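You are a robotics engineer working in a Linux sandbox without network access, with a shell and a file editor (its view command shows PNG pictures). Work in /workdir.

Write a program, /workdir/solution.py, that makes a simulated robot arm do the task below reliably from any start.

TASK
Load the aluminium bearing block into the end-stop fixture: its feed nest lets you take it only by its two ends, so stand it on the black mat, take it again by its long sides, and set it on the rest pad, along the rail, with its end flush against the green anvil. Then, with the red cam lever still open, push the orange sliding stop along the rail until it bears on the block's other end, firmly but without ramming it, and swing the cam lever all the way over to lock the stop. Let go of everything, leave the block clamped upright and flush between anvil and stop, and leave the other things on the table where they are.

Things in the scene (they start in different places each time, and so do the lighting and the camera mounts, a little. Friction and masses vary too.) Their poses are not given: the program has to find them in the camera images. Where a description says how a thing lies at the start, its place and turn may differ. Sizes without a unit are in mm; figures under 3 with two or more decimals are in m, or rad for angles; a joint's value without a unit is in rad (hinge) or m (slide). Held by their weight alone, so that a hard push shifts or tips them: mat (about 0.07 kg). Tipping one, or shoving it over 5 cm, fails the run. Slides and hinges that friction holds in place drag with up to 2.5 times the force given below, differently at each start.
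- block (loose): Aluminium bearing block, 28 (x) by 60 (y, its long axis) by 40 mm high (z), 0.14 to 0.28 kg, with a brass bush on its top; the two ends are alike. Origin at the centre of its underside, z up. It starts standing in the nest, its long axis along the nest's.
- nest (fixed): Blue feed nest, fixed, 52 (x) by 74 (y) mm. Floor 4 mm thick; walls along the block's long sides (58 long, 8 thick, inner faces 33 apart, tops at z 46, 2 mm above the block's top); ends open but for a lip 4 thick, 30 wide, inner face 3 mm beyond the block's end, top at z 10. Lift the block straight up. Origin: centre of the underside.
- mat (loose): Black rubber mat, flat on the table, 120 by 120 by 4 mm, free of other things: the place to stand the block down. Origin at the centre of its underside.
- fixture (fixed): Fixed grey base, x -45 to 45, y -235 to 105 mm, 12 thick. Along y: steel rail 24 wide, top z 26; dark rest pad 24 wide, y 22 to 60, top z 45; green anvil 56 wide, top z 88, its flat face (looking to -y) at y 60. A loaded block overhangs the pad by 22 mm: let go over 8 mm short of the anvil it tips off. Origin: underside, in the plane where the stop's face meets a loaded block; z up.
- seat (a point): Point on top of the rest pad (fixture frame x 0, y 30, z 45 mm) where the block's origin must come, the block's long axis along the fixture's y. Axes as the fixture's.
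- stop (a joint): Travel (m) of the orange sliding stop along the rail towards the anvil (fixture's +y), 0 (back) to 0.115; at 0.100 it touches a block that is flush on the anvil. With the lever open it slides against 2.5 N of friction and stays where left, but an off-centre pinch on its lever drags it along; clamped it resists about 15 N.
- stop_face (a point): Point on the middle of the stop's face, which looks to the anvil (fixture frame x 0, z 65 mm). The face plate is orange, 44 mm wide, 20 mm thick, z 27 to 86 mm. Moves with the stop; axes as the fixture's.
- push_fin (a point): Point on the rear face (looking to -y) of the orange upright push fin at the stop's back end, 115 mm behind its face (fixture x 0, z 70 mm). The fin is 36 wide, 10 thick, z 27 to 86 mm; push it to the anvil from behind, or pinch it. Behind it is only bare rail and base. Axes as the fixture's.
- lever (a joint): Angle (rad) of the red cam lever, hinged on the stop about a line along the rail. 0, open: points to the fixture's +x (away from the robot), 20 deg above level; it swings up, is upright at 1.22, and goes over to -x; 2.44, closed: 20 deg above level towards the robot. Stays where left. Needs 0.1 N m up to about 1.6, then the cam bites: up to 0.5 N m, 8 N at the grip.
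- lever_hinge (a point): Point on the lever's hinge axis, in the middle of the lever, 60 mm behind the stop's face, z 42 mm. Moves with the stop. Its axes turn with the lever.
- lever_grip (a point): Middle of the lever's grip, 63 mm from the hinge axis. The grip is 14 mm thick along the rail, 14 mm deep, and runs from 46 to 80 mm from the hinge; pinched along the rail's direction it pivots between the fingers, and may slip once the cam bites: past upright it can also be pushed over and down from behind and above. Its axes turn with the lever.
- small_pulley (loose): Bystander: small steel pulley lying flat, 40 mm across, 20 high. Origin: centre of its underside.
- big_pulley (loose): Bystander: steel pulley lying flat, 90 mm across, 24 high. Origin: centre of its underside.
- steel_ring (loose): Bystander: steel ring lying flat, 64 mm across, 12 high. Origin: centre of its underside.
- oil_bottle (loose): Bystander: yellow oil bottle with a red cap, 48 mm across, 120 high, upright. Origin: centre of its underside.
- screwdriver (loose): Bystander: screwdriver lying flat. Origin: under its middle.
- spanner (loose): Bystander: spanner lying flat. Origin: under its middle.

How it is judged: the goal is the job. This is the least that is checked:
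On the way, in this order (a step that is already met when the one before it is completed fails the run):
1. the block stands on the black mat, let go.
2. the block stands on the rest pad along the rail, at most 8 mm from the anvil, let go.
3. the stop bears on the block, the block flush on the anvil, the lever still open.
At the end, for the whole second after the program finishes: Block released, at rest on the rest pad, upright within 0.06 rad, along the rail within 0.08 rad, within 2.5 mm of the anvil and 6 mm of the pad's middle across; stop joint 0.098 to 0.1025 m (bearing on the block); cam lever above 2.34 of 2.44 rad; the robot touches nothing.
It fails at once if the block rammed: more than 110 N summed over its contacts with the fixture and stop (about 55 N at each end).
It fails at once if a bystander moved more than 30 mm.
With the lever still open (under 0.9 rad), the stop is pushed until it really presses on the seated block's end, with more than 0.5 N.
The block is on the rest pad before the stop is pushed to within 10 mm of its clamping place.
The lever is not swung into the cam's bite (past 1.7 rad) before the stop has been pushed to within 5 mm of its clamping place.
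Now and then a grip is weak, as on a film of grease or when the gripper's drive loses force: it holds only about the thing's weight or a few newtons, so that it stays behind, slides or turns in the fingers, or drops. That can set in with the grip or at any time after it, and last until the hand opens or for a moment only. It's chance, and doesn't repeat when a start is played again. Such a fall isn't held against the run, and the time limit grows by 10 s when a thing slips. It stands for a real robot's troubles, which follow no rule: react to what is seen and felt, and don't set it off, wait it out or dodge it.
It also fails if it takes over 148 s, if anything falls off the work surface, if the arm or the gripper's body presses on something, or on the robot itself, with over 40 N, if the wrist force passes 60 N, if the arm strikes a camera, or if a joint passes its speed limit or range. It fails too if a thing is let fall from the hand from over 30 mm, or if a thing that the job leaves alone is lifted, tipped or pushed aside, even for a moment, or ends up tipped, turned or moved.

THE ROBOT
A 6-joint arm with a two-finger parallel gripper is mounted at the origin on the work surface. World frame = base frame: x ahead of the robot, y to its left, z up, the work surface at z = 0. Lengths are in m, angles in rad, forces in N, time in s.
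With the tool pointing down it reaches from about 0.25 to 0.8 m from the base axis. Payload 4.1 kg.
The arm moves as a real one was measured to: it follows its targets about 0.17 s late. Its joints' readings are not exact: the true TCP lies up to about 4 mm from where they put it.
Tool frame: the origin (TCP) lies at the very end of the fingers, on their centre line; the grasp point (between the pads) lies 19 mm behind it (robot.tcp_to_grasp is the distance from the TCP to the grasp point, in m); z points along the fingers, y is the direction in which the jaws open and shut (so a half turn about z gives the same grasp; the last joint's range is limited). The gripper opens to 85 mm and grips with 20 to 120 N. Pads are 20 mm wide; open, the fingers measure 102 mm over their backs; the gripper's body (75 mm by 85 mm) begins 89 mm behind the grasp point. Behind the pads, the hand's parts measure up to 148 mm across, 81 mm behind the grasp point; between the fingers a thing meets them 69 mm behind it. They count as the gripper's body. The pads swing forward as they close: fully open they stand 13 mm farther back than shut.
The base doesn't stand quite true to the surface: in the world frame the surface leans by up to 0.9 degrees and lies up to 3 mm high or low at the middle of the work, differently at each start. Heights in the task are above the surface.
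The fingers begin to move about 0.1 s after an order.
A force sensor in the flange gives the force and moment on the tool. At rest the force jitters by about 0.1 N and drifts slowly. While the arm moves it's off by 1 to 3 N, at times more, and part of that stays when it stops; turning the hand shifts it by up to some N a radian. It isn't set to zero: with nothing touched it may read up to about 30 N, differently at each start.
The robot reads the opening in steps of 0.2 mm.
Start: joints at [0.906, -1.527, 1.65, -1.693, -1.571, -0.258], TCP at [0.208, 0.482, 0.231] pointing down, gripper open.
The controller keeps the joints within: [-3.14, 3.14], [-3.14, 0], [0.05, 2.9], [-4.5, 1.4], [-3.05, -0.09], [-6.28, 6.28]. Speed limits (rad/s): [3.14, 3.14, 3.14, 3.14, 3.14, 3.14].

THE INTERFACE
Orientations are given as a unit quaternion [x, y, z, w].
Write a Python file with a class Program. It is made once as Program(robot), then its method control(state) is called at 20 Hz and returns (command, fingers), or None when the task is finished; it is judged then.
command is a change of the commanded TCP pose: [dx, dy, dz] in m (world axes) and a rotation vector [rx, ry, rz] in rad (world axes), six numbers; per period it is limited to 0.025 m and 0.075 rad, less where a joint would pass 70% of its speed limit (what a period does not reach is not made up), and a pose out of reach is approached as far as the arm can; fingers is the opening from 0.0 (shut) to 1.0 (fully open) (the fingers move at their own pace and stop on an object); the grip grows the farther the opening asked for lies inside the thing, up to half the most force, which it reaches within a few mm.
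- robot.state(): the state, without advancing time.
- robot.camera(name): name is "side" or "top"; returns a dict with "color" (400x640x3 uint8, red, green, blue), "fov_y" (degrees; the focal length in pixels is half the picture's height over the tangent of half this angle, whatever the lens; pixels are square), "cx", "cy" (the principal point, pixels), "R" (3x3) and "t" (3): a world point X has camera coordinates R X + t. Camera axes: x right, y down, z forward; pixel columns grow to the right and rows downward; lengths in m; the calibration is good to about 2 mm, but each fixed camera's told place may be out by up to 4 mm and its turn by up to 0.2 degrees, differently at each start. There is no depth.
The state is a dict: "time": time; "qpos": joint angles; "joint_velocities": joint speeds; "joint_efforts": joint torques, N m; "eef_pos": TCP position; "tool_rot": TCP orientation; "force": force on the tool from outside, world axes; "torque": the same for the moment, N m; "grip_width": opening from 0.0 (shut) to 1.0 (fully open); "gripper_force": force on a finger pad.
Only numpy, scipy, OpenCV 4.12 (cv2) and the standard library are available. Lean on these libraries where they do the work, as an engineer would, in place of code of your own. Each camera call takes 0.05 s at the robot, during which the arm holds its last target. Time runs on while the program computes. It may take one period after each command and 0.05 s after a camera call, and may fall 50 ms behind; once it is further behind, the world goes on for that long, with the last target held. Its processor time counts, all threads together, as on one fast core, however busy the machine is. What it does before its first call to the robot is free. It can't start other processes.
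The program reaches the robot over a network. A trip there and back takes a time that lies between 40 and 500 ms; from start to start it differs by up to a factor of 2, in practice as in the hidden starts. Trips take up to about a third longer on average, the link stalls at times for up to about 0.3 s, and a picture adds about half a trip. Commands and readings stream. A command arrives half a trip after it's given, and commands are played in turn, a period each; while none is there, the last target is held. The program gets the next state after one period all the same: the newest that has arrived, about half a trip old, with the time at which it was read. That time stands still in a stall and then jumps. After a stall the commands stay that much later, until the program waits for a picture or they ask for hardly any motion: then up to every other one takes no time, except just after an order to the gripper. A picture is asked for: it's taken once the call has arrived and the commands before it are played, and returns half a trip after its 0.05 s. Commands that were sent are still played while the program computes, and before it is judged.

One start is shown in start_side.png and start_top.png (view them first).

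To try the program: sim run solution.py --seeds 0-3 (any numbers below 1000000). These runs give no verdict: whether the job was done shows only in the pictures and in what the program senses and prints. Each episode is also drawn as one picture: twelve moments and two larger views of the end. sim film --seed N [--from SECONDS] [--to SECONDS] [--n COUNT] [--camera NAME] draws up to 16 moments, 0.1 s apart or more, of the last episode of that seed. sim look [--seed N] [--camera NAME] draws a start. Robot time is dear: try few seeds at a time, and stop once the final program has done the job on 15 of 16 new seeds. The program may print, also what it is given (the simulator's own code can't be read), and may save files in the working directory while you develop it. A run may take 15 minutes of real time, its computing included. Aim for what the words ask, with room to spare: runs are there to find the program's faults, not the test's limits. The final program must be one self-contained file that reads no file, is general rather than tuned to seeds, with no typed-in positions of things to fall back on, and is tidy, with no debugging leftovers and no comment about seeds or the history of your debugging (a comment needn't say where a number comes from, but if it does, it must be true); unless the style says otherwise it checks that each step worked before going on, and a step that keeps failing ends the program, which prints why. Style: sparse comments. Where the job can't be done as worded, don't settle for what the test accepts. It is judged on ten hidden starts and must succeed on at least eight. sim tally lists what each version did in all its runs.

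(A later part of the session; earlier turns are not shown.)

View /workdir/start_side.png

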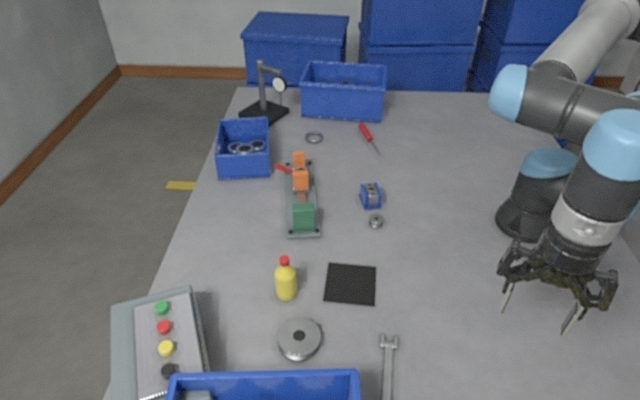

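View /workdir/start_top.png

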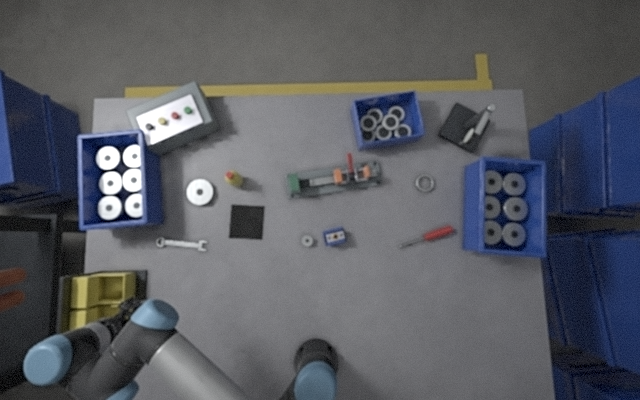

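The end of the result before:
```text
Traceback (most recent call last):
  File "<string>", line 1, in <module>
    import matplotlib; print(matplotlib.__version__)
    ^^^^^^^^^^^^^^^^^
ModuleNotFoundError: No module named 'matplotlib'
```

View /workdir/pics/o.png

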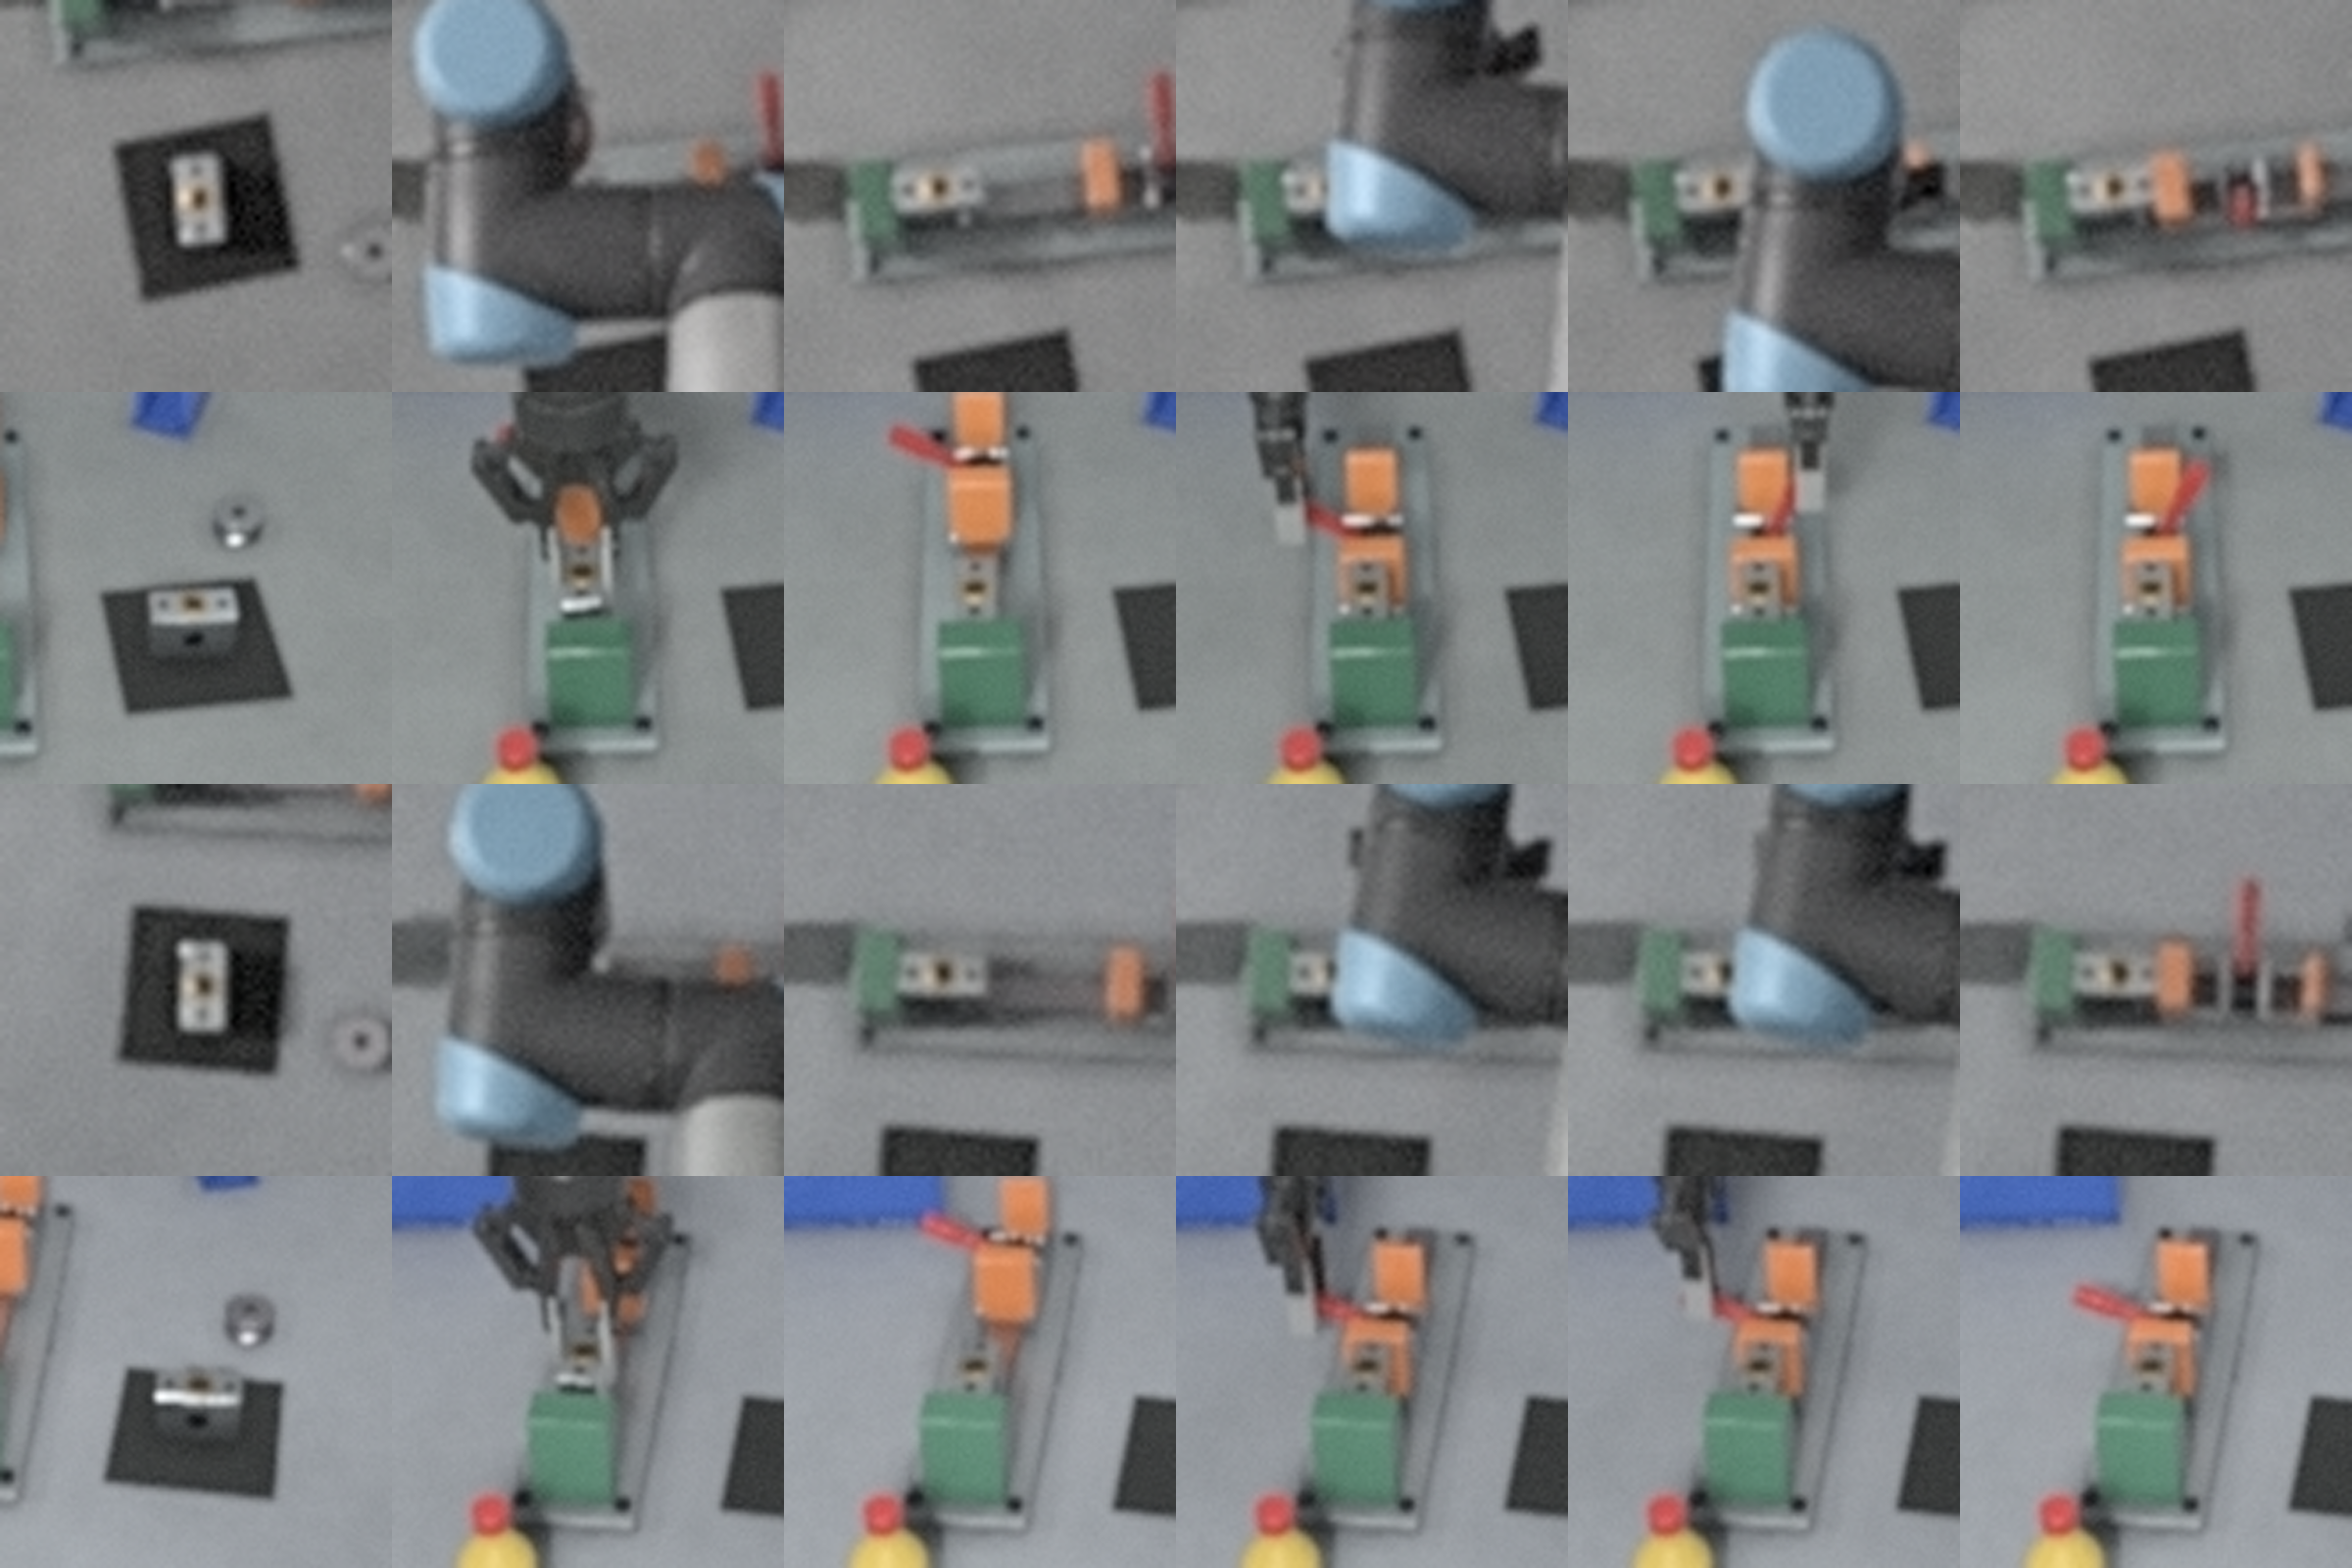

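```bash
cd /workdir; cat > lg.py <<'E'
import pickle,sys,numpy as np
np.set_printoptions(precision=1,suppress=True,linewidth=200,floatmode='fixed')
d=pickle.load(open(sys.argv[1],'rb')); a,b,k=map(float,sys.argv[2:5])
f0=None
for i,(st,p,f) in enumerate(d['log']):
    if a<=st['time']<=b and i%int(k)==0:
        if f0 is None: f0=st['force'];t0=st['torque']
        print('%.2f'%st['time'],p*1e3,(st['eef_pos']-p)*1e3,st['force']-f0,(st['torque']-t0)*10,'cmd %.1f w %.1f F %.1f'%(f*85,st['grip_width']*85,st['gripper_force']))
E
python3 lg.py data/e2.pkl 9.5 12.2 2; echo; python3 lg.py data/e2.pkl 21 23 1|head -30; echo; python3 lg.py data/e2.pkl 84 92 3; echo; python3 lg.py data/e3.pkl 35 52 5
```

```text
9.51 [ 499.8 -148.1   17.0] [0.0 0.0 0.0] [0.0 0.0 0.0] [0.0 0.0 0.0] cmd 66.2 w 70.2 F 0.0
9.60 [ 499.8 -148.1   17.0] [0.0 0.0 0.0] [-0.1 -0.1 -0.2] [0.1 0.2 0.1] cmd 65.4 w 69.4 F 0.0
9.62 [ 499.8 -148.1   17.0] [0.0 0.0 0.0] [-0.2  0.0 -0.2] [-0.0  0.1  0.1] cmd 64.6 w 69.2 F 0.0
9.79 [ 499.8 -148.1   17.0] [ 0.0 -0.0  0.0] [-0.1  0.0  0.1] [0.1 0.2 0.1] cmd 63.8 w 67.8 F 0.0
9.87 [ 499.8 -148.1   17.0] [0.0 0.0 0.0] [-0.2  0.1 -0.1] [0.0 0.2 0.1] cmd 63.0 w 67.2 F 0.0
9.97 [ 499.8 -148.1   17.0] [ 0.0 -0.0  0.0] [-0.2 -0.6  0.2] [-1.0  0.9  0.1] cmd 62.2 w 66.5 F 0.2
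10.12 [ 499.8 -148.1   17.0] [ 0.0 -0.1  0.0] [-0.2 -0.3  0.1] [-1.2  0.5  0.1] cmd 61.4 w 65.5 F 0.3
10.18 [ 499.8 -148.1   17.0] [ 0.0 -0.1  0.0] [-0.4 -0.2  0.2] [-1.2  0.7  0.0] cmd 60.6 w 65.1 F 0.2
10.31 [ 499.8 -148.1   17.0] [ 0.0 -0.1  0.1] [-0.1 -0.0 -0.0] [-0.1  0.2  0.2] cmd 59.8 w 63.9 F 0.1
10.38 [ 499.8 -148.1   17.0] [ 0.0 -0.1  0.0] [-0.4 -0.1  0.4] [-1.4  0.5  0.1] cmd 59.0 w 63.3 F 0.2
10.51 [ 499.8 -148.1   17.0] [ 0.0 -0.1  0.1] [-0.1 -0.1  0.1] [-0.2  0.1  0.1] cmd 58.2 w 62.3 F 0.1
10.59 [ 499.8 -148.1   17.0] [ 0.0 -0.1  0.0] [-0.4 -0.7  0.4] [-1.6  0.6  0.0] cmd 57.4 w 61.7 F 0.3
10.71 [ 499.8 -148.1   17.0] [ 0.0 -0.1  0.1] [ 0.1 -0.0  0.1] [-0.8  0.2  0.2] cmd 56.6 w 60.7 F 0.3
10.81 [ 499.8 -148.1   17.0] [ 0.0 -0.3  0.1] [-1.1 -3.1  2.5] [-9.8  2.9  0.1] cmd 55.8 w 59.9 F 1.6
10.92 [ 499.8 -148.1   17.0] [ 0.1 -0.5  0.3] [-3.2 -2.5  5.7] [-6.7  8.3  0.7] cmd 55.0 w 59.3 F 9.8
10.99 [ 499.8 -148.1   17.0] [ 0.1 -0.5  0.4] [-2.8 -2.5  6.5] [-6.0  8.6  0.8] cmd 54.2 w 58.9 F 16.1
11.12 [ 499.8 -148.1   17.0] [ 0.3 -0.6  0.6] [-4.1 -1.4 11.3] [-3.6 11.1  0.6] cmd 54.0 w 58.1 F 32.7
11.19 [ 499.8 -148.1   17.0] [ 0.3 -0.6  0.8] [-4.1 -1.5 12.2] [-2.9 11.9  0.6] cmd 54.0 w 57.7 F 38.9
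11.32 [ 499.8 -148.1   17.0] [ 0.5 -0.6  1.0] [-4.8 -0.6 16.9] [-0.6 14.3  0.6] cmd 54.0 w 56.9 F 55.3
11.42 [ 499.8 -148.1   17.0] [ 0.5 -0.7  1.0] [-4.7 -0.6 16.6] [-0.5 13.8  0.5] cmd 54.0 w 56.7 F 60.3
11.52 [ 499.8 -148.1   17.0] [ 0.5 -0.7  1.0] [-4.8 -0.8 16.7] [-0.4 13.9  0.6] cmd 54.0 w 56.7 F 60.3
11.62 [ 499.8 -148.1   17.0] [ 0.5 -0.7  1.0] [-4.8 -0.6 16.7] [-0.4 13.8  0.5] cmd 54.0 w 56.7 F 60.3
11.70 [ 499.8 -148.1   17.0] [ 0.5 -0.7  1.0] [-5.0 -0.7 16.7] [-0.5 13.8  0.5] cmd 54.0 w 56.7 F 60.3
11.80 [ 499.8 -148.1   17.0] [ 0.5 -0.7  1.0] [-5.2 -0.5 16.7] [-0.4 13.9  0.5] cmd 54.0 w 56.7 F 60.3
11.88 [ 499.8 -148.1   17.0] [ 0.5 -0.7  1.0] [-4.9 -0.8 16.6] [-0.5 13.9  0.6] cmd 54.0 w 56.7 F 60.3
12.00 [ 499.8 -148.1   17.0] [ 0.5 -0.7  1.0] [-4.8 -0.7 16.7] [-0.6 13.8  0.5] cmd 54.0 w 56.7 F 60.3
12.11 [ 499.8 -148.1   17.4] [ 0.5 -0.7  0.7] [-4.9 -0.7 16.6] [-0.5 14.0  0.5] cmd 54.0 w 56.7 F 60.3
12.20 [ 499.8 -148.1   20.3] [ 0.5 -0.7 -2.3] [-5.1 -0.7 16.8] [-0.5 13.9  0.5] cmd 54.0 w 56.7 F 60.3

21.00 [476.2 124.6  22.0] [-0.1 -0.0  1.6] [0.0 0.0 0.0] [0.0 0.0 0.0] cmd 54.0 w 56.3 F 64.0
21.05 [476.2 124.6  21.8] [-0.1 -0.0  1.6] [-0.0  0.3  0.0] [0.2 0.1 0.2] cmd 54.0 w 56.3 F 64.0
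21.10 [476.2 124.6  21.7] [-0.1  0.0  1.6] [ 0.2  0.3 -0.2] [0.1 0.1 0.1] cmd 54.0 w 56.3 F 64.0
21.16 [476.2 124.6  21.5] [-0.1 -0.0  1.5] [-0.1  0.1 -0.3] [0.0 0.0 0.0] cmd 54.0 w 56.3 F 64.0
21.20 [476.2 124.6  21.4] [-0.1  0.0  1.6] [-0.3 -0.1 -0.2] [0.1 0.0 0.1] cmd 54.0 w 56.3 F 64.0
21.25 [476.2 124.6  21.2] [-0.1  0.0  1.6] [-0.1 -0.0 -0.2] [0.1 0.1 0.0] cmd 54.0 w 56.3 F 64.0
21.31 [476.2 124.6  21.1] [-0.1  0.0  1.5] [-0.1  0.1 -0.1] [ 0.1  0.0 -0.0] cmd 54.0 w 56.3 F 64.0
21.36 [476.2 124.6  20.9] [-0.1 -0.0  1.5] [-0.2 -0.1  0.2] [0.0 0.1 0.1] cmd 54.0 w 56.3 F 64.0
21.38 [476.2 124.6  20.8] [-0.1 -0.0  1.6] [ 0.1  0.0 -0.3] [-0.0 -0.0  0.1] cmd 54.0 w 56.3 F 64.0
21.45 [476.2 124.6  20.6] [-0.1  0.0  1.6] [-0.2 -0.2 -0.1] [0.1 0.0 0.1] cmd 54.0 w 56.3 F 64.0
21.48 [476.2 124.6  20.5] [-0.1  0.0  1.6] [-0.1 -0.0  0.0] [0.1 0.1 0.2] cmd 54.0 w 56.3 F 64.0
21.52 [476.2 124.6  20.3] [-0.1  0.0  1.6] [-0.1 -0.1 -0.0] [0.1 0.0 0.1] cmd 54.0 w 56.3 F 64.0
21.60 [476.2 124.6  20.2] [-0.1  0.0  1.6] [-0.2 -0.2  0.1] [0.1 0.0 0.1] cmd 54.0 w 56.3 F 64.0
21.65 [476.2 124.6  20.0] [-0.1  0.0  1.6] [-0.2 -0.3  0.0] [0.1 0.1 0.1] cmd 54.0 w 56.3 F 64.0
21.71 [476.2 124.6  19.9] [-0.1  0.0  1.5] [ 0.2 -0.0  0.1] [0.0 0.1 0.2] cmd 54.0 w 56.3 F 64.0
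21.74 [476.2 124.6  19.7] [-0.1  0.0  1.6] [-0.0 -0.2 -0.1] [0.0 0.1 0.1] cmd 54.0 w 56.3 F 64.0
21.78 [476.2 124.6  19.6] [-0.1  0.0  1.6] [-0.1 -0.2  0.1] [0.1 0.1 0.2] cmd 54.0 w 56.3 F 64.0
21.83 [476.2 124.6  19.4] [-0.1 -0.0  1.6] [ 0.3 -0.4 -0.2] [0.1 0.1 0.1] cmd 54.0 w 56.3 F 64.0
21.89 [476.2 124.6  19.3] [-0.1 -0.0  1.7] [-2.0 -1.0  5.7] [-1.6  7.7  0.5] cmd 54.0 w 56.3 F 64.5
21.95 [476.2 124.6  19.3] [-0.1 -0.1  1.6] [-4.0 -1.4  9.4] [-2.2 13.9  0.5] cmd 54.0 w 56.3 F 64.9
21.99 [476.2 124.6  19.3] [-0.0 -0.1  1.6] [-5.4 -1.6 12.5] [-2.5 18.5  0.7] cmd 54.0 w 56.3 F 65.2
22.02 [476.2 124.6  19.3] [-0.0 -0.1  1.6] [-6.3 -2.0 14.1] [-2.7 21.1  0.6] cmd 54.0 w 56.3 F 65.4
22.07 [476.2 124.6  19.3] [-0.0 -0.1  1.6] [-7.8 -2.0 17.7] [-3.1 26.6  0.5] cmd 54.0 w 56.3 F 65.7
22.16 [476.2 124.6  19.3] [ 0.0 -0.1  1.5] [-11.2  -2.2  23.9] [-3.7 36.5  0.6] cmd 54.0 w 56.3 F 66.3
22.20 [476.2 124.6  19.3] [ 0.0 -0.1  1.5] [-12.4  -2.0  27.0] [-4.0 41.1  0.6] cmd 54.0 w 56.3 F 66.6
22.25 [476.2 124.6  19.3] [ 0.1 -0.1  1.4] [-13.8  -2.2  30.5] [-4.4 46.6  0.6] cmd 54.0 w 56.3 F 66.9
22.30 [476.2 124.6  19.3] [ 0.1 -0.1  1.4] [-15.3  -2.2  34.0] [-4.7 52.0  0.5] cmd 54.0 w 56.3 F 67.3
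22.36 [476.2 124.6  19.3] [ 0.1 -0.1  1.4] [-17.4  -2.6  37.9] [-5.1 58.1  0.5] cmd 54.0 w 56.3 F 67.7
22.41 [476.2 124.6  19.3] [ 0.1 -0.1  1.4] [-18.4  -2.9  39.9] [-5.4 61.6  0.7] cmd 54.0 w 56.3 F 67.9
22.46 [476.2 124.6  19.3] [ 0.1 -0.1  1.4] [-19.0  -2.8  41.2] [-5.6 63.5  0.6] cmd 54.0 w 56.3 F 68.0

84.11 [697.0  88.4  69.0] [-0.0  0.0  0.0] [0.0 0.0 0.0] [0.0 0.0 0.0] cmd 16.0 w 20.7 F 0.0
84.25 [697.0  88.4  69.0] [-0.0  0.0  0.0] [-0.0 -0.2 -0.0] [-0.0 -0.0  0.1] cmd 14.5 w 19.3 F 0.0
84.39 [697.0  88.4  69.0] [-0.0  0.0  0.0] [ 0.2  0.1 -0.1] [ 0.0 -0.0  0.1] cmd 13.0 w 18.1 F 0.0
84.55 [697.0  88.4  69.0] [-0.0  0.0  0.0] [-0.1 -0.3 -0.1] [-0.1 -0.0  0.1] cmd 12.0 w 16.5 F 0.0
84.71 [697.0  88.4  69.0] [-0.0  0.0  0.0] [ 0.1  0.0 -0.1] [-0.1  0.1  0.0] cmd 12.0 w 14.9 F 0.0
84.84 [697.0  88.4  69.0] [-0.0  0.1  0.0] [-0.5  0.2  0.4] [0.6 0.9 0.9] cmd 12.0 w 13.7 F 6.7
85.01 [697.0  88.4  69.0] [0.0 0.0 0.1] [-1.0 -0.1  1.2] [-0.2  2.2  1.7] cmd 12.0 w 12.5 F 25.6
85.17 [697.0  88.4  69.0] [0.0 0.0 0.1] [-0.7 -0.1  1.3] [-0.1  2.3  1.8] cmd 12.0 w 12.5 F 25.6
85.29 [697.0  88.4  69.0] [0.0 0.0 0.1] [-0.7 -0.2  1.4] [-0.1  2.3  1.8] cmd 12.0 w 12.5 F 25.6
85.45 [697.0  88.4  69.0] [0.0 0.0 0.1] [-0.7 -0.1  1.4] [-0.1  2.3  1.7] cmd 12.0 w 12.5 F 25.6
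85.62 [696.4  88.3  69.8] [ 0.6  0.1 -0.7] [-0.7 -0.1  1.2] [-0.1  2.3  1.8] cmd 12.0 w 12.5 F 25.6
85.73 [694.6  88.0  72.1] [ 2.4  0.4 -3.0] [-0.4 -0.1  1.5] [-0.2  2.2  1.8] cmd 12.0 w 12.5 F 25.6
85.92 [692.7  87.8  74.3] [ 4.3  0.6 -5.2] [-0.9  0.0  1.3] [-0.1  2.3  1.9] cmd 12.0 w 12.5 F 25.6
86.06 [690.7  87.5  76.5] [ 6.3  0.9 -7.3] [ 2.6  0.3 -2.1] [ 0.2 -7.0  1.9] cmd 12.0 w 12.5 F 25.3
86.21 [688.6  87.2  78.6] [ 7.4  1.0 -8.1] [ 4.8  0.5 -5.7] [  1.1 -16.9   1.8] cmd 12.0 w 12.5 F 25.0
86.35 [686.3  86.9  80.5] [ 8.0  1.1 -8.1] [ 5.2  0.1 -5.5] [  0.9 -17.0   1.9] cmd 12.0 w 12.5 F 25.0
86.50 [684.0  86.6  82.4] [ 8.4  1.1 -7.7] [ 5.2 -0.3 -5.8] [  0.6 -17.2   1.9] cmd 12.0 w 12.5 F 25.0
86.63 [681.7  86.3  84.1] [ 9.0  1.2 -7.6] [ 5.5 -0.2 -5.4] [  0.4 -17.4   1.7] cmd 12.0 w 12.5 F 25.0
86.81 [679.2  85.9  85.8] [ 8.9  1.2 -6.8] [ 5.4 -0.1 -5.9] [  0.3 -17.8   1.8] cmd 12.0 w 12.5 F 25.0
86.94 [676.7  85.6  87.3] [ 9.5  1.2 -6.6] [ 5.8 -0.2 -5.2] [  0.0 -18.3   1.7] cmd 12.0 w 12.5 F 25.0
87.11 [674.1  85.2  88.7] [ 9.6  1.2 -5.9] [ 6.0 -0.2 -4.9] [  0.0 -19.4   1.7] cmd 12.0 w 12.5 F 25.1
87.26 [671.5  84.9  90.0] [ 9.9  1.3 -5.4] [ 6.4 -0.2 -5.0] [ -0.0 -20.1   1.6] cmd 12.0 w 12.5 F 25.1
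87.42 [668.8  84.5  91.2] [10.0  1.2 -4.9] [ 6.4 -0.6 -4.3] [ -0.1 -21.0   1.7] cmd 12.0 w 12.5 F 25.1
87.55 [666.0  84.1  92.2] [10.6  1.3 -4.5] [ 6.7 -0.5 -3.8] [  0.0 -21.6   1.5] cmd 12.0 w 12.5 F 25.1
87.71 [663.2  83.7  93.2] [10.9  1.3 -4.0] [ 6.8 -0.5 -3.4] [  0.1 -22.3   1.5] cmd 12.0 w 12.5 F 25.2
87.87 [660.4  83.4  94.0] [11.1  1.4 -3.4] [ 7.5  0.0 -2.7] [ -0.0 -23.2   1.4] cmd 12.0 w 12.5 F 25.2
88.02 [657.5  83.0  94.6] [11.3  1.4 -2.9] [ 7.8 -0.3 -2.0] [  0.2 -23.9   1.4] cmd 12.0 w 12.5 F 25.3
88.13 [654.6  82.6  95.2] [12.1  1.5 -2.5] [ 8.3 -0.8 -1.7] [  0.2 -24.5   1.4] cmd 12.0 w 12.5 F 25.3
88.30 [651.7  82.2  95.6] [12.0  1.4 -1.8] [ 8.1 -0.4 -0.7] [  0.3 -25.2   1.4] cmd 12.0 w 12.5 F 25.5
88.47 [648.8  81.8  95.8] [11.9  1.4 -1.1] [ 8.4 -0.3  0.4] [  0.5 -25.6   1.2] cmd 12.0 w 12.5 F 25.6
88.60 [645.8  81.4  96.0] [12.3  1.5 -0.5] [ 8.4 -0.6  1.3] [  0.7 -26.0   1.2] cmd 12.0 w 12.5 F 25.7
88.76 [642.9  81.0  96.0] [12.3  1.4  0.1] [ 8.4 -0.1  3.2] [  1.0 -26.3   1.2] cmd 12.0 w 12.5 F 25.9
88.89 [640.0  80.6  95.9] [12.8  1.5  0.7] [ 8.4 -0.5  4.0] [  1.2 -26.4   1.1] cmd 12.0 w 12.5 F 26.0
89.03 [637.0  80.2  95.6] [13.0  1.5  1.4] [ 8.4 -0.0  5.7] [  1.3 -26.5   1.2] cmd 12.0 w 12.5 F 26.2
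89.21 [634.1  79.8  95.2] [12.6  1.4  2.1] [8.3 0.5 7.1] [  1.6 -26.5   1.0] cmd 12.0 w 12.5 F 26.4
89.37 [631.2  79.4  94.7] [12.5  1.4  2.8] [8.3 0.1 8.7] [  1.8 -25.5   1.1] cmd 12.0 w 12.5 F 26.6
89.51 [628.3  79.0  94.0] [12.7  1.4  3.4] [ 7.8  0.1 10.3] [  2.1 -25.0   1.0] cmd 12.0 w 12.5 F 26.8
89.63 [625.5  78.6  93.2] [13.1  1.5  4.1] [ 7.4 -0.0 11.8] [  2.1 -24.3   1.0] cmd 12.0 w 12.5 F 27.0
89.82 [622.7  78.2  92.3] [12.5  1.4  4.8] [ 7.0 -0.0 15.4] [  2.3 -22.5   0.9] cmd 12.0 w 12.5 F 27.4
89.92 [620.0  77.8  91.3] [13.4  1.5  5.6] [ 6.5 -0.0 16.1] [  2.3 -21.2   0.9] cmd 12.0 w 12.5 F 27.6
90.12 [617.2  77.5  90.1] [12.4  1.3  6.1] [ 5.8  0.0 19.2] [  2.3 -18.3   0.9] cmd 12.0 w 12.5 F 28.1
90.26 [614.6  77.1  88.8] [12.4  1.3  6.9] [ 4.3 -0.2 21.6] [  2.2 -15.5   0.9] cmd 12.0 w 12.5 F 28.5
90.42 [612.0  76.7  87.4] [12.1  1.2  7.5] [ 3.2 -0.6 24.8] [  2.1 -12.1   0.9] cmd 12.0 w 12.5 F 29.0
90.55 [609.5  76.4  85.9] [12.3  1.2  8.2] [ 2.1 -0.0 27.6] [ 1.9 -8.4  1.0] cmd 12.0 w 12.5 F 29.4
90.69 [607.0  76.1  84.3] [12.2  1.2  8.9] [ 0.2 -0.5 30.2] [ 1.9 -4.5  0.9] cmd 12.0 w 12.5 F 30.0
90.87 [604.6  75.7  82.5] [11.7  1.1  9.5] [-1.3 -0.0 34.8] [ 2.3 -0.4  1.0] cmd 12.0 w 12.5 F 30.7
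91.01 [604.6  75.7  82.5] [9.3 0.8 8.4] [-2.5 -0.3 37.8] [2.6 3.9 1.0] cmd 12.0 w 12.5 F 31.3
91.17 [604.6  75.7  82.5] [6.7 0.4 6.9] [-4.7 -0.4 41.2] [2.5 9.6 1.0] cmd 12.0 w 12.5 F 31.9
91.31 [604.6  75.7  82.5] [4.4 0.1 5.5] [-6.9 -0.6 43.7] [ 2.3 15.1  1.2] cmd 12.0 w 12.5 F 32.6
91.46 [604.6  75.7  82.5] [ 2.8 -0.1  4.5] [-8.1 -0.8 44.8] [ 1.7 18.9  1.2] cmd 12.0 w 12.5 F 33.0
91.58 [604.6  75.7  82.5] [ 2.4 -0.2  4.2] [-8.5 -0.6 45.0] [ 1.8 19.4  1.3] cmd 12.0 w 12.5 F 33.0
91.76 [604.6  75.7  82.5] [ 2.4 -0.2  4.2] [-8.3 -0.8 45.3] [ 2.0 18.9  1.3] cmd 12.0 w 12.5 F 33.1
91.91 [604.6  75.7  82.5] [ 2.4 -0.2  4.2] [-8.1 -0.7 45.5] [ 1.9 18.9  1.2] cmd 34.0 w 12.5 F 33.1

35.02 [488.6  96.4  20.3] [ 0.0 -0.0  0.0] [0.0 0.0 0.0] [0.0 0.0 0.0] cmd 24.0 w 85.0 F 0.0
35.27 [488.6  96.4  20.3] [0.0 0.0 0.0] [-0.1  0.0 -0.0] [-0.0 -0.2 -0.1] cmd 24.0 w 85.0 F 0.0
35.52 [488.6  96.4  20.3] [-0.0 -0.0 -0.0] [-0.2  0.2 -0.1] [-0.0 -0.1 -0.0] cmd 24.0 w 54.3 F 0.0
35.76 [488.6  96.4  20.3] [0.3 0.1 0.4] [-3.6  0.9  9.9] [ 3.2 10.4  0.9] cmd 24.0 w 25.1 F 50.4
36.02 [488.6  96.4  20.3] [0.3 0.1 0.4] [-2.0  0.6  7.3] [ 2.4  5.0 -0.0] cmd 24.0 w 25.1 F 50.1
36.27 [488.6  96.4  20.3] [0.3 0.1 0.4] [-1.7  0.7  7.3] [ 2.4  5.0 -0.1] cmd 24.0 w 25.1 F 50.1
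36.51 [488.6  96.4  20.3] [0.3 0.1 0.4] [-2.0  0.7  7.1] [ 2.4  5.1 -0.2] cmd 24.0 w 25.1 F 50.1
36.77 [488.6  96.4  22.0] [ 0.3  0.1 -1.3] [-1.7  0.8  7.2] [ 2.4  5.1 -0.2] cmd 24.0 w 25.1 F 50.1
36.97 [488.6  96.4  67.4] [  0.3   0.1 -46.7] [-1.8  0.6  7.2] [ 2.4  5.0 -0.2] cmd 24.0 w 25.1 F 50.1
37.27 [488.6  96.4 125.9] [   0.3    0.1 -105.2] [-1.6  0.7  6.4] [ 2.3  3.9 -0.3] cmd 24.0 w 25.1 F 50.1
37.49 [489.8  96.3 140.0] [  -1.6    0.0 -108.8] [ 0.1 -0.0 -4.0] [-0.1 -0.1  0.0] cmd 24.0 w 24.9 F 49.5
37.76 [501.7  96.3 140.0] [-12.6   0.0 -54.5] [ 0.5  0.1 -3.1] [-0.1 -0.3 -0.0] cmd 24.0 w 24.9 F 49.5
38.01 [523.5  96.1 140.0] [-34.3   0.2  -8.7] [ 0.0 -0.2 -1.7] [-0.0 -0.2 -0.0] cmd 24.0 w 24.9 F 49.6
38.27 [551.3  95.9 140.0] [-57.8   0.4  -0.6] [-1.0 -0.1 -2.9] [-0.1  0.3  0.1] cmd 24.0 w 24.9 F 49.5
38.51 [581.3  95.7 140.0] [-73.7   0.5  -0.2] [-0.5 -0.1 -2.5] [-0.1  0.2 -0.1] cmd 24.0 w 24.9 F 49.5
38.77 [609.9  95.5 140.0] [-76.9   0.5  -0.1] [-1.6  0.7 -2.6] [ 0.0 -0.0 -0.0] cmd 24.0 w 24.9 F 49.5
39.02 [633.2  95.4 140.0] [-72.4   0.5  -0.1] [ 0.1  0.6 -2.7] [ 0.0 -0.2 -0.1] cmd 24.0 w 24.9 F 49.5
39.22 [647.3  95.3 140.0] [-62.7   0.4  -0.1] [ 1.0  1.2 -2.8] [-0.0 -0.4 -0.2] cmd 24.0 w 24.9 F 49.5
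39.52 [649.9  95.3 138.4] [-31.7   0.2   1.4] [ 0.3  0.6 -2.5] [ 0.1 -0.5 -0.2] cmd 24.0 w 24.9 F 49.5
39.77 [649.9  95.3 123.2] [-11.5   0.1  16.5] [ 0.9  0.6 -2.9] [ 0.0 -0.7 -0.2] cmd 24.0 w 24.9 F 49.5
40.02 [649.9  95.3 100.2] [-1.6 -0.0 39.4] [ 0.9  0.8 -2.7] [ 0.1 -0.7 -0.2] cmd 24.0 w 24.9 F 49.5
40.27 [649.9  95.3  79.2] [-0.2  0.0 54.0] [ 1.2  1.1 -1.8] [ 0.1 -0.5 -0.2] cmd 24.0 w 24.9 F 49.5
40.51 [649.9  95.3  70.0] [-0.1  0.0 46.3] [ 1.3  0.6 -1.8] [ 0.1 -0.6 -0.3] cmd 24.0 w 24.9 F 49.5
40.77 [649.9  95.3  70.0] [-0.1  0.0 22.1] [ 0.9  0.6 -2.3] [-0.0 -0.4 -0.1] cmd 24.0 w 24.9 F 49.5
41.02 [649.9  95.3  70.0] [-0.2  0.0  4.8] [ 1.4  0.8 -2.3] [ 0.1 -0.5 -0.2] cmd 24.0 w 24.9 F 49.5
42.64 [649.9  95.3  70.0] [-0.2  0.0 -0.3] [ 1.6  0.8 -2.5] [ 0.0 -0.4 -0.2] cmd 24.0 w 24.9 F 49.5
42.88 [649.9  95.3  70.0] [-0.2  0.0 -0.3] [ 1.7  0.8 -2.6] [ 0.1 -0.4 -0.1] cmd 24.0 w 24.9 F 49.5
43.17 [649.9  95.3  70.0] [-0.2  0.0 -0.3] [ 1.6  0.9 -2.5] [ 0.1 -0.4 -0.3] cmd 24.0 w 24.9 F 49.5
43.41 [649.9  95.3  70.0] [-0.2  0.0 -0.3] [ 1.5  0.6 -2.7] [ 0.1 -0.4 -0.2] cmd 24.0 w 24.9 F 49.5
43.63 [649.9  96.0  70.0] [-0.2 -0.7 -0.3] [ 1.4  0.6 -2.5] [ 0.1 -0.5 -0.3] cmd 24.0 w 24.9 F 49.5
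43.92 [650.0  96.8  70.0] [-0.2 -1.5 -0.3] [ 1.6  0.8 -2.7] [ 0.0 -0.4 -0.2] cmd 24.0 w 24.9 F 49.5
44.17 [650.0  97.5  70.0] [-0.2 -1.9 -0.3] [ 1.6  0.9 -2.8] [ 0.1 -0.4 -0.3] cmd 24.0 w 24.9 F 49.5
44.42 [650.0  98.3  70.0] [-0.2 -2.0 -0.3] [ 1.3  0.8 -2.5] [-0.0 -0.4 -0.2] cmd 24.0 w 24.9 F 49.5
44.67 [650.0  99.0  70.0] [-0.2 -1.9 -0.3] [ 1.4  0.7 -2.8] [-0.0 -0.4 -0.2] cmd 24.0 w 24.9 F 49.5
44.91 [650.0  99.8  70.0] [-0.2 -2.0 -0.3] [ 1.3  0.5 -2.6] [ 0.1 -0.4 -0.2] cmd 24.0 w 24.9 F 49.5
45.17 [650.0 100.5  70.0] [-0.2 -2.0 -0.3] [ 1.3  0.5 -2.8] [-0.0 -0.3 -0.2] cmd 24.0 w 24.9 F 49.5
45.39 [650.0 101.3  70.0] [-0.2 -2.1 -0.3] [ 1.5  0.7 -2.7] [ 0.1 -0.5 -0.2] cmd 24.0 w 24.9 F 49.5
45.67 [650.1 102.0  70.0] [-0.2 -2.0 -0.3] [ 1.2  0.3 -2.9] [ 0.0 -0.4 -0.1] cmd 24.0 w 24.9 F 49.5
45.89 [650.1 102.8  70.0] [-0.2 -2.1 -0.3] [ 1.3  0.7 -2.7] [ 0.1 -0.4 -0.2] cmd 24.0 w 24.9 F 49.5
46.15 [650.1 103.5  70.0] [-0.2 -2.0 -0.3] [ 1.2  0.2 -2.9] [-0.0 -0.4 -0.1] cmd 24.0 w 24.9 F 49.5
46.42 [650.1 104.3  70.0] [-0.2 -2.0 -0.3] [ 1.4  0.3 -3.0] [-0.1 -0.5 -0.1] cmd 24.0 w 24.9 F 49.5
46.65 [650.1 105.0  70.0] [-0.2 -2.0 -0.3] [ 1.4  0.1 -2.7] [-0.1 -0.4 -0.2] cmd 24.0 w 24.9 F 49.5
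46.92 [650.1 105.8  70.0] [-0.2 -2.0 -0.3] [ 1.5 -0.0 -2.7] [-0.1 -0.5 -0.2] cmd 24.0 w 24.9 F 49.5
47.17 [650.1 106.5  70.0] [-0.2 -1.9 -0.3] [ 1.8  0.4 -2.9] [ 0.1 -0.5 -0.3] cmd 24.0 w 24.9 F 49.5
47.42 [650.1 107.3  70.0] [-0.2 -2.0 -0.3] [ 1.5  0.2 -2.6] [-0.0 -0.4 -0.2] cmd 24.0 w 24.9 F 49.5
47.64 [650.2 108.0  70.0] [-0.2 -2.1 -0.3] [ 1.5  0.1 -2.7] [-0.1 -0.4 -0.2] cmd 24.0 w 24.9 F 49.5
47.92 [650.2 108.8  70.0] [-0.2 -2.1 -0.3] [ 1.5 -1.8 -2.8] [-6.2 -0.2  0.1] cmd 24.0 w 24.9 F 49.6
48.14 [650.2 109.5  70.0] [-0.2 -2.4 -0.2] [ 1.3 -2.4 -2.2] [-7.9 -0.1  0.3] cmd 24.0 w 24.9 F 49.3
48.40 [650.2 110.3  70.0] [-0.1 -2.5 -0.2] [ 1.3 -3.3 -2.1] [-11.3   0.0   0.4] cmd 24.0 w 24.9 F 49.0
48.63 [650.2 111.0  70.0] [-0.1 -2.6 -0.2] [ 1.2 -3.6 -2.0] [-11.8  -0.2   0.3] cmd 24.0 w 24.9 F 48.8
48.92 [650.2 111.8  70.0] [-0.1 -2.5 -0.2] [ 1.3 -3.6 -2.0] [-11.5  -0.1   0.3] cmd 24.0 w 24.9 F 48.5
49.15 [650.2 112.5  70.0] [-0.1 -2.6 -0.2] [ 1.6 -3.6 -2.2] [-11.5  -0.2   0.3] cmd 24.0 w 24.9 F 48.3
49.42 [650.3 113.3  70.0] [-0.1 -2.5 -0.2] [ 1.5 -3.6 -1.7] [-11.4  -0.2   0.4] cmd 24.0 w 24.9 F 48.0
49.66 [650.3 114.0  70.0] [-0.1 -2.5 -0.2] [ 1.5 -3.7 -1.9] [-11.4  -0.1   0.3] cmd 24.0 w 24.9 F 47.7
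49.91 [650.3 114.8  70.0] [-0.1 -2.5 -0.2] [ 1.5 -3.8 -2.0] [-11.2  -0.2   0.4] cmd 24.0 w 24.9 F 47.4
50.17 [650.3 115.5  70.0] [-0.1 -2.5 -0.2] [ 1.5 -3.6 -2.1] [-11.0  -0.2   0.3] cmd 24.0 w 24.9 F 47.2
50.42 [650.3 116.3  70.0] [-0.1 -2.4 -0.2] [ 1.5 -3.4 -2.1] [-10.9  -0.0   0.3] cmd 24.0 w 24.9 F 46.9
50.65 [650.3 117.0  70.0] [-0.1 -2.5 -0.2] [ 1.6 -3.5 -2.2] [-10.9  -0.1   0.3] cmd 24.0 w 24.9 F 46.7
50.90 [650.3 117.8  70.0] [-0.1 -2.5 -0.2] [ 1.2 -3.3 -2.2] [-10.8  -0.3   0.4] cmd 24.0 w 24.9 F 46.4
51.17 [650.4 118.5  70.0] [-0.1 -2.4 -0.2] [ 1.1 -3.3 -2.2] [-10.6  -0.2   0.4] cmd 24.0 w 24.9 F 46.1
51.42 [650.4 119.3  70.0] [-0.1 -2.4 -0.2] [ 1.4 -3.1 -2.1] [-10.6  -0.2   0.2] cmd 24.0 w 24.9 F 45.9
51.63 [650.4 120.0  70.0] [-0.1 -2.6 -0.2] [ 1.0 -3.9 -1.7] [-12.2   0.8   0.4] cmd 24.0 w 24.9 F 45.8
51.92 [650.4 120.3  70.0] [-0.1 -2.6 -0.1] [ 0.2 -8.5 -1.0] [-26.0   3.1   1.1] cmd 24.0 w 24.9 F 45.8
```

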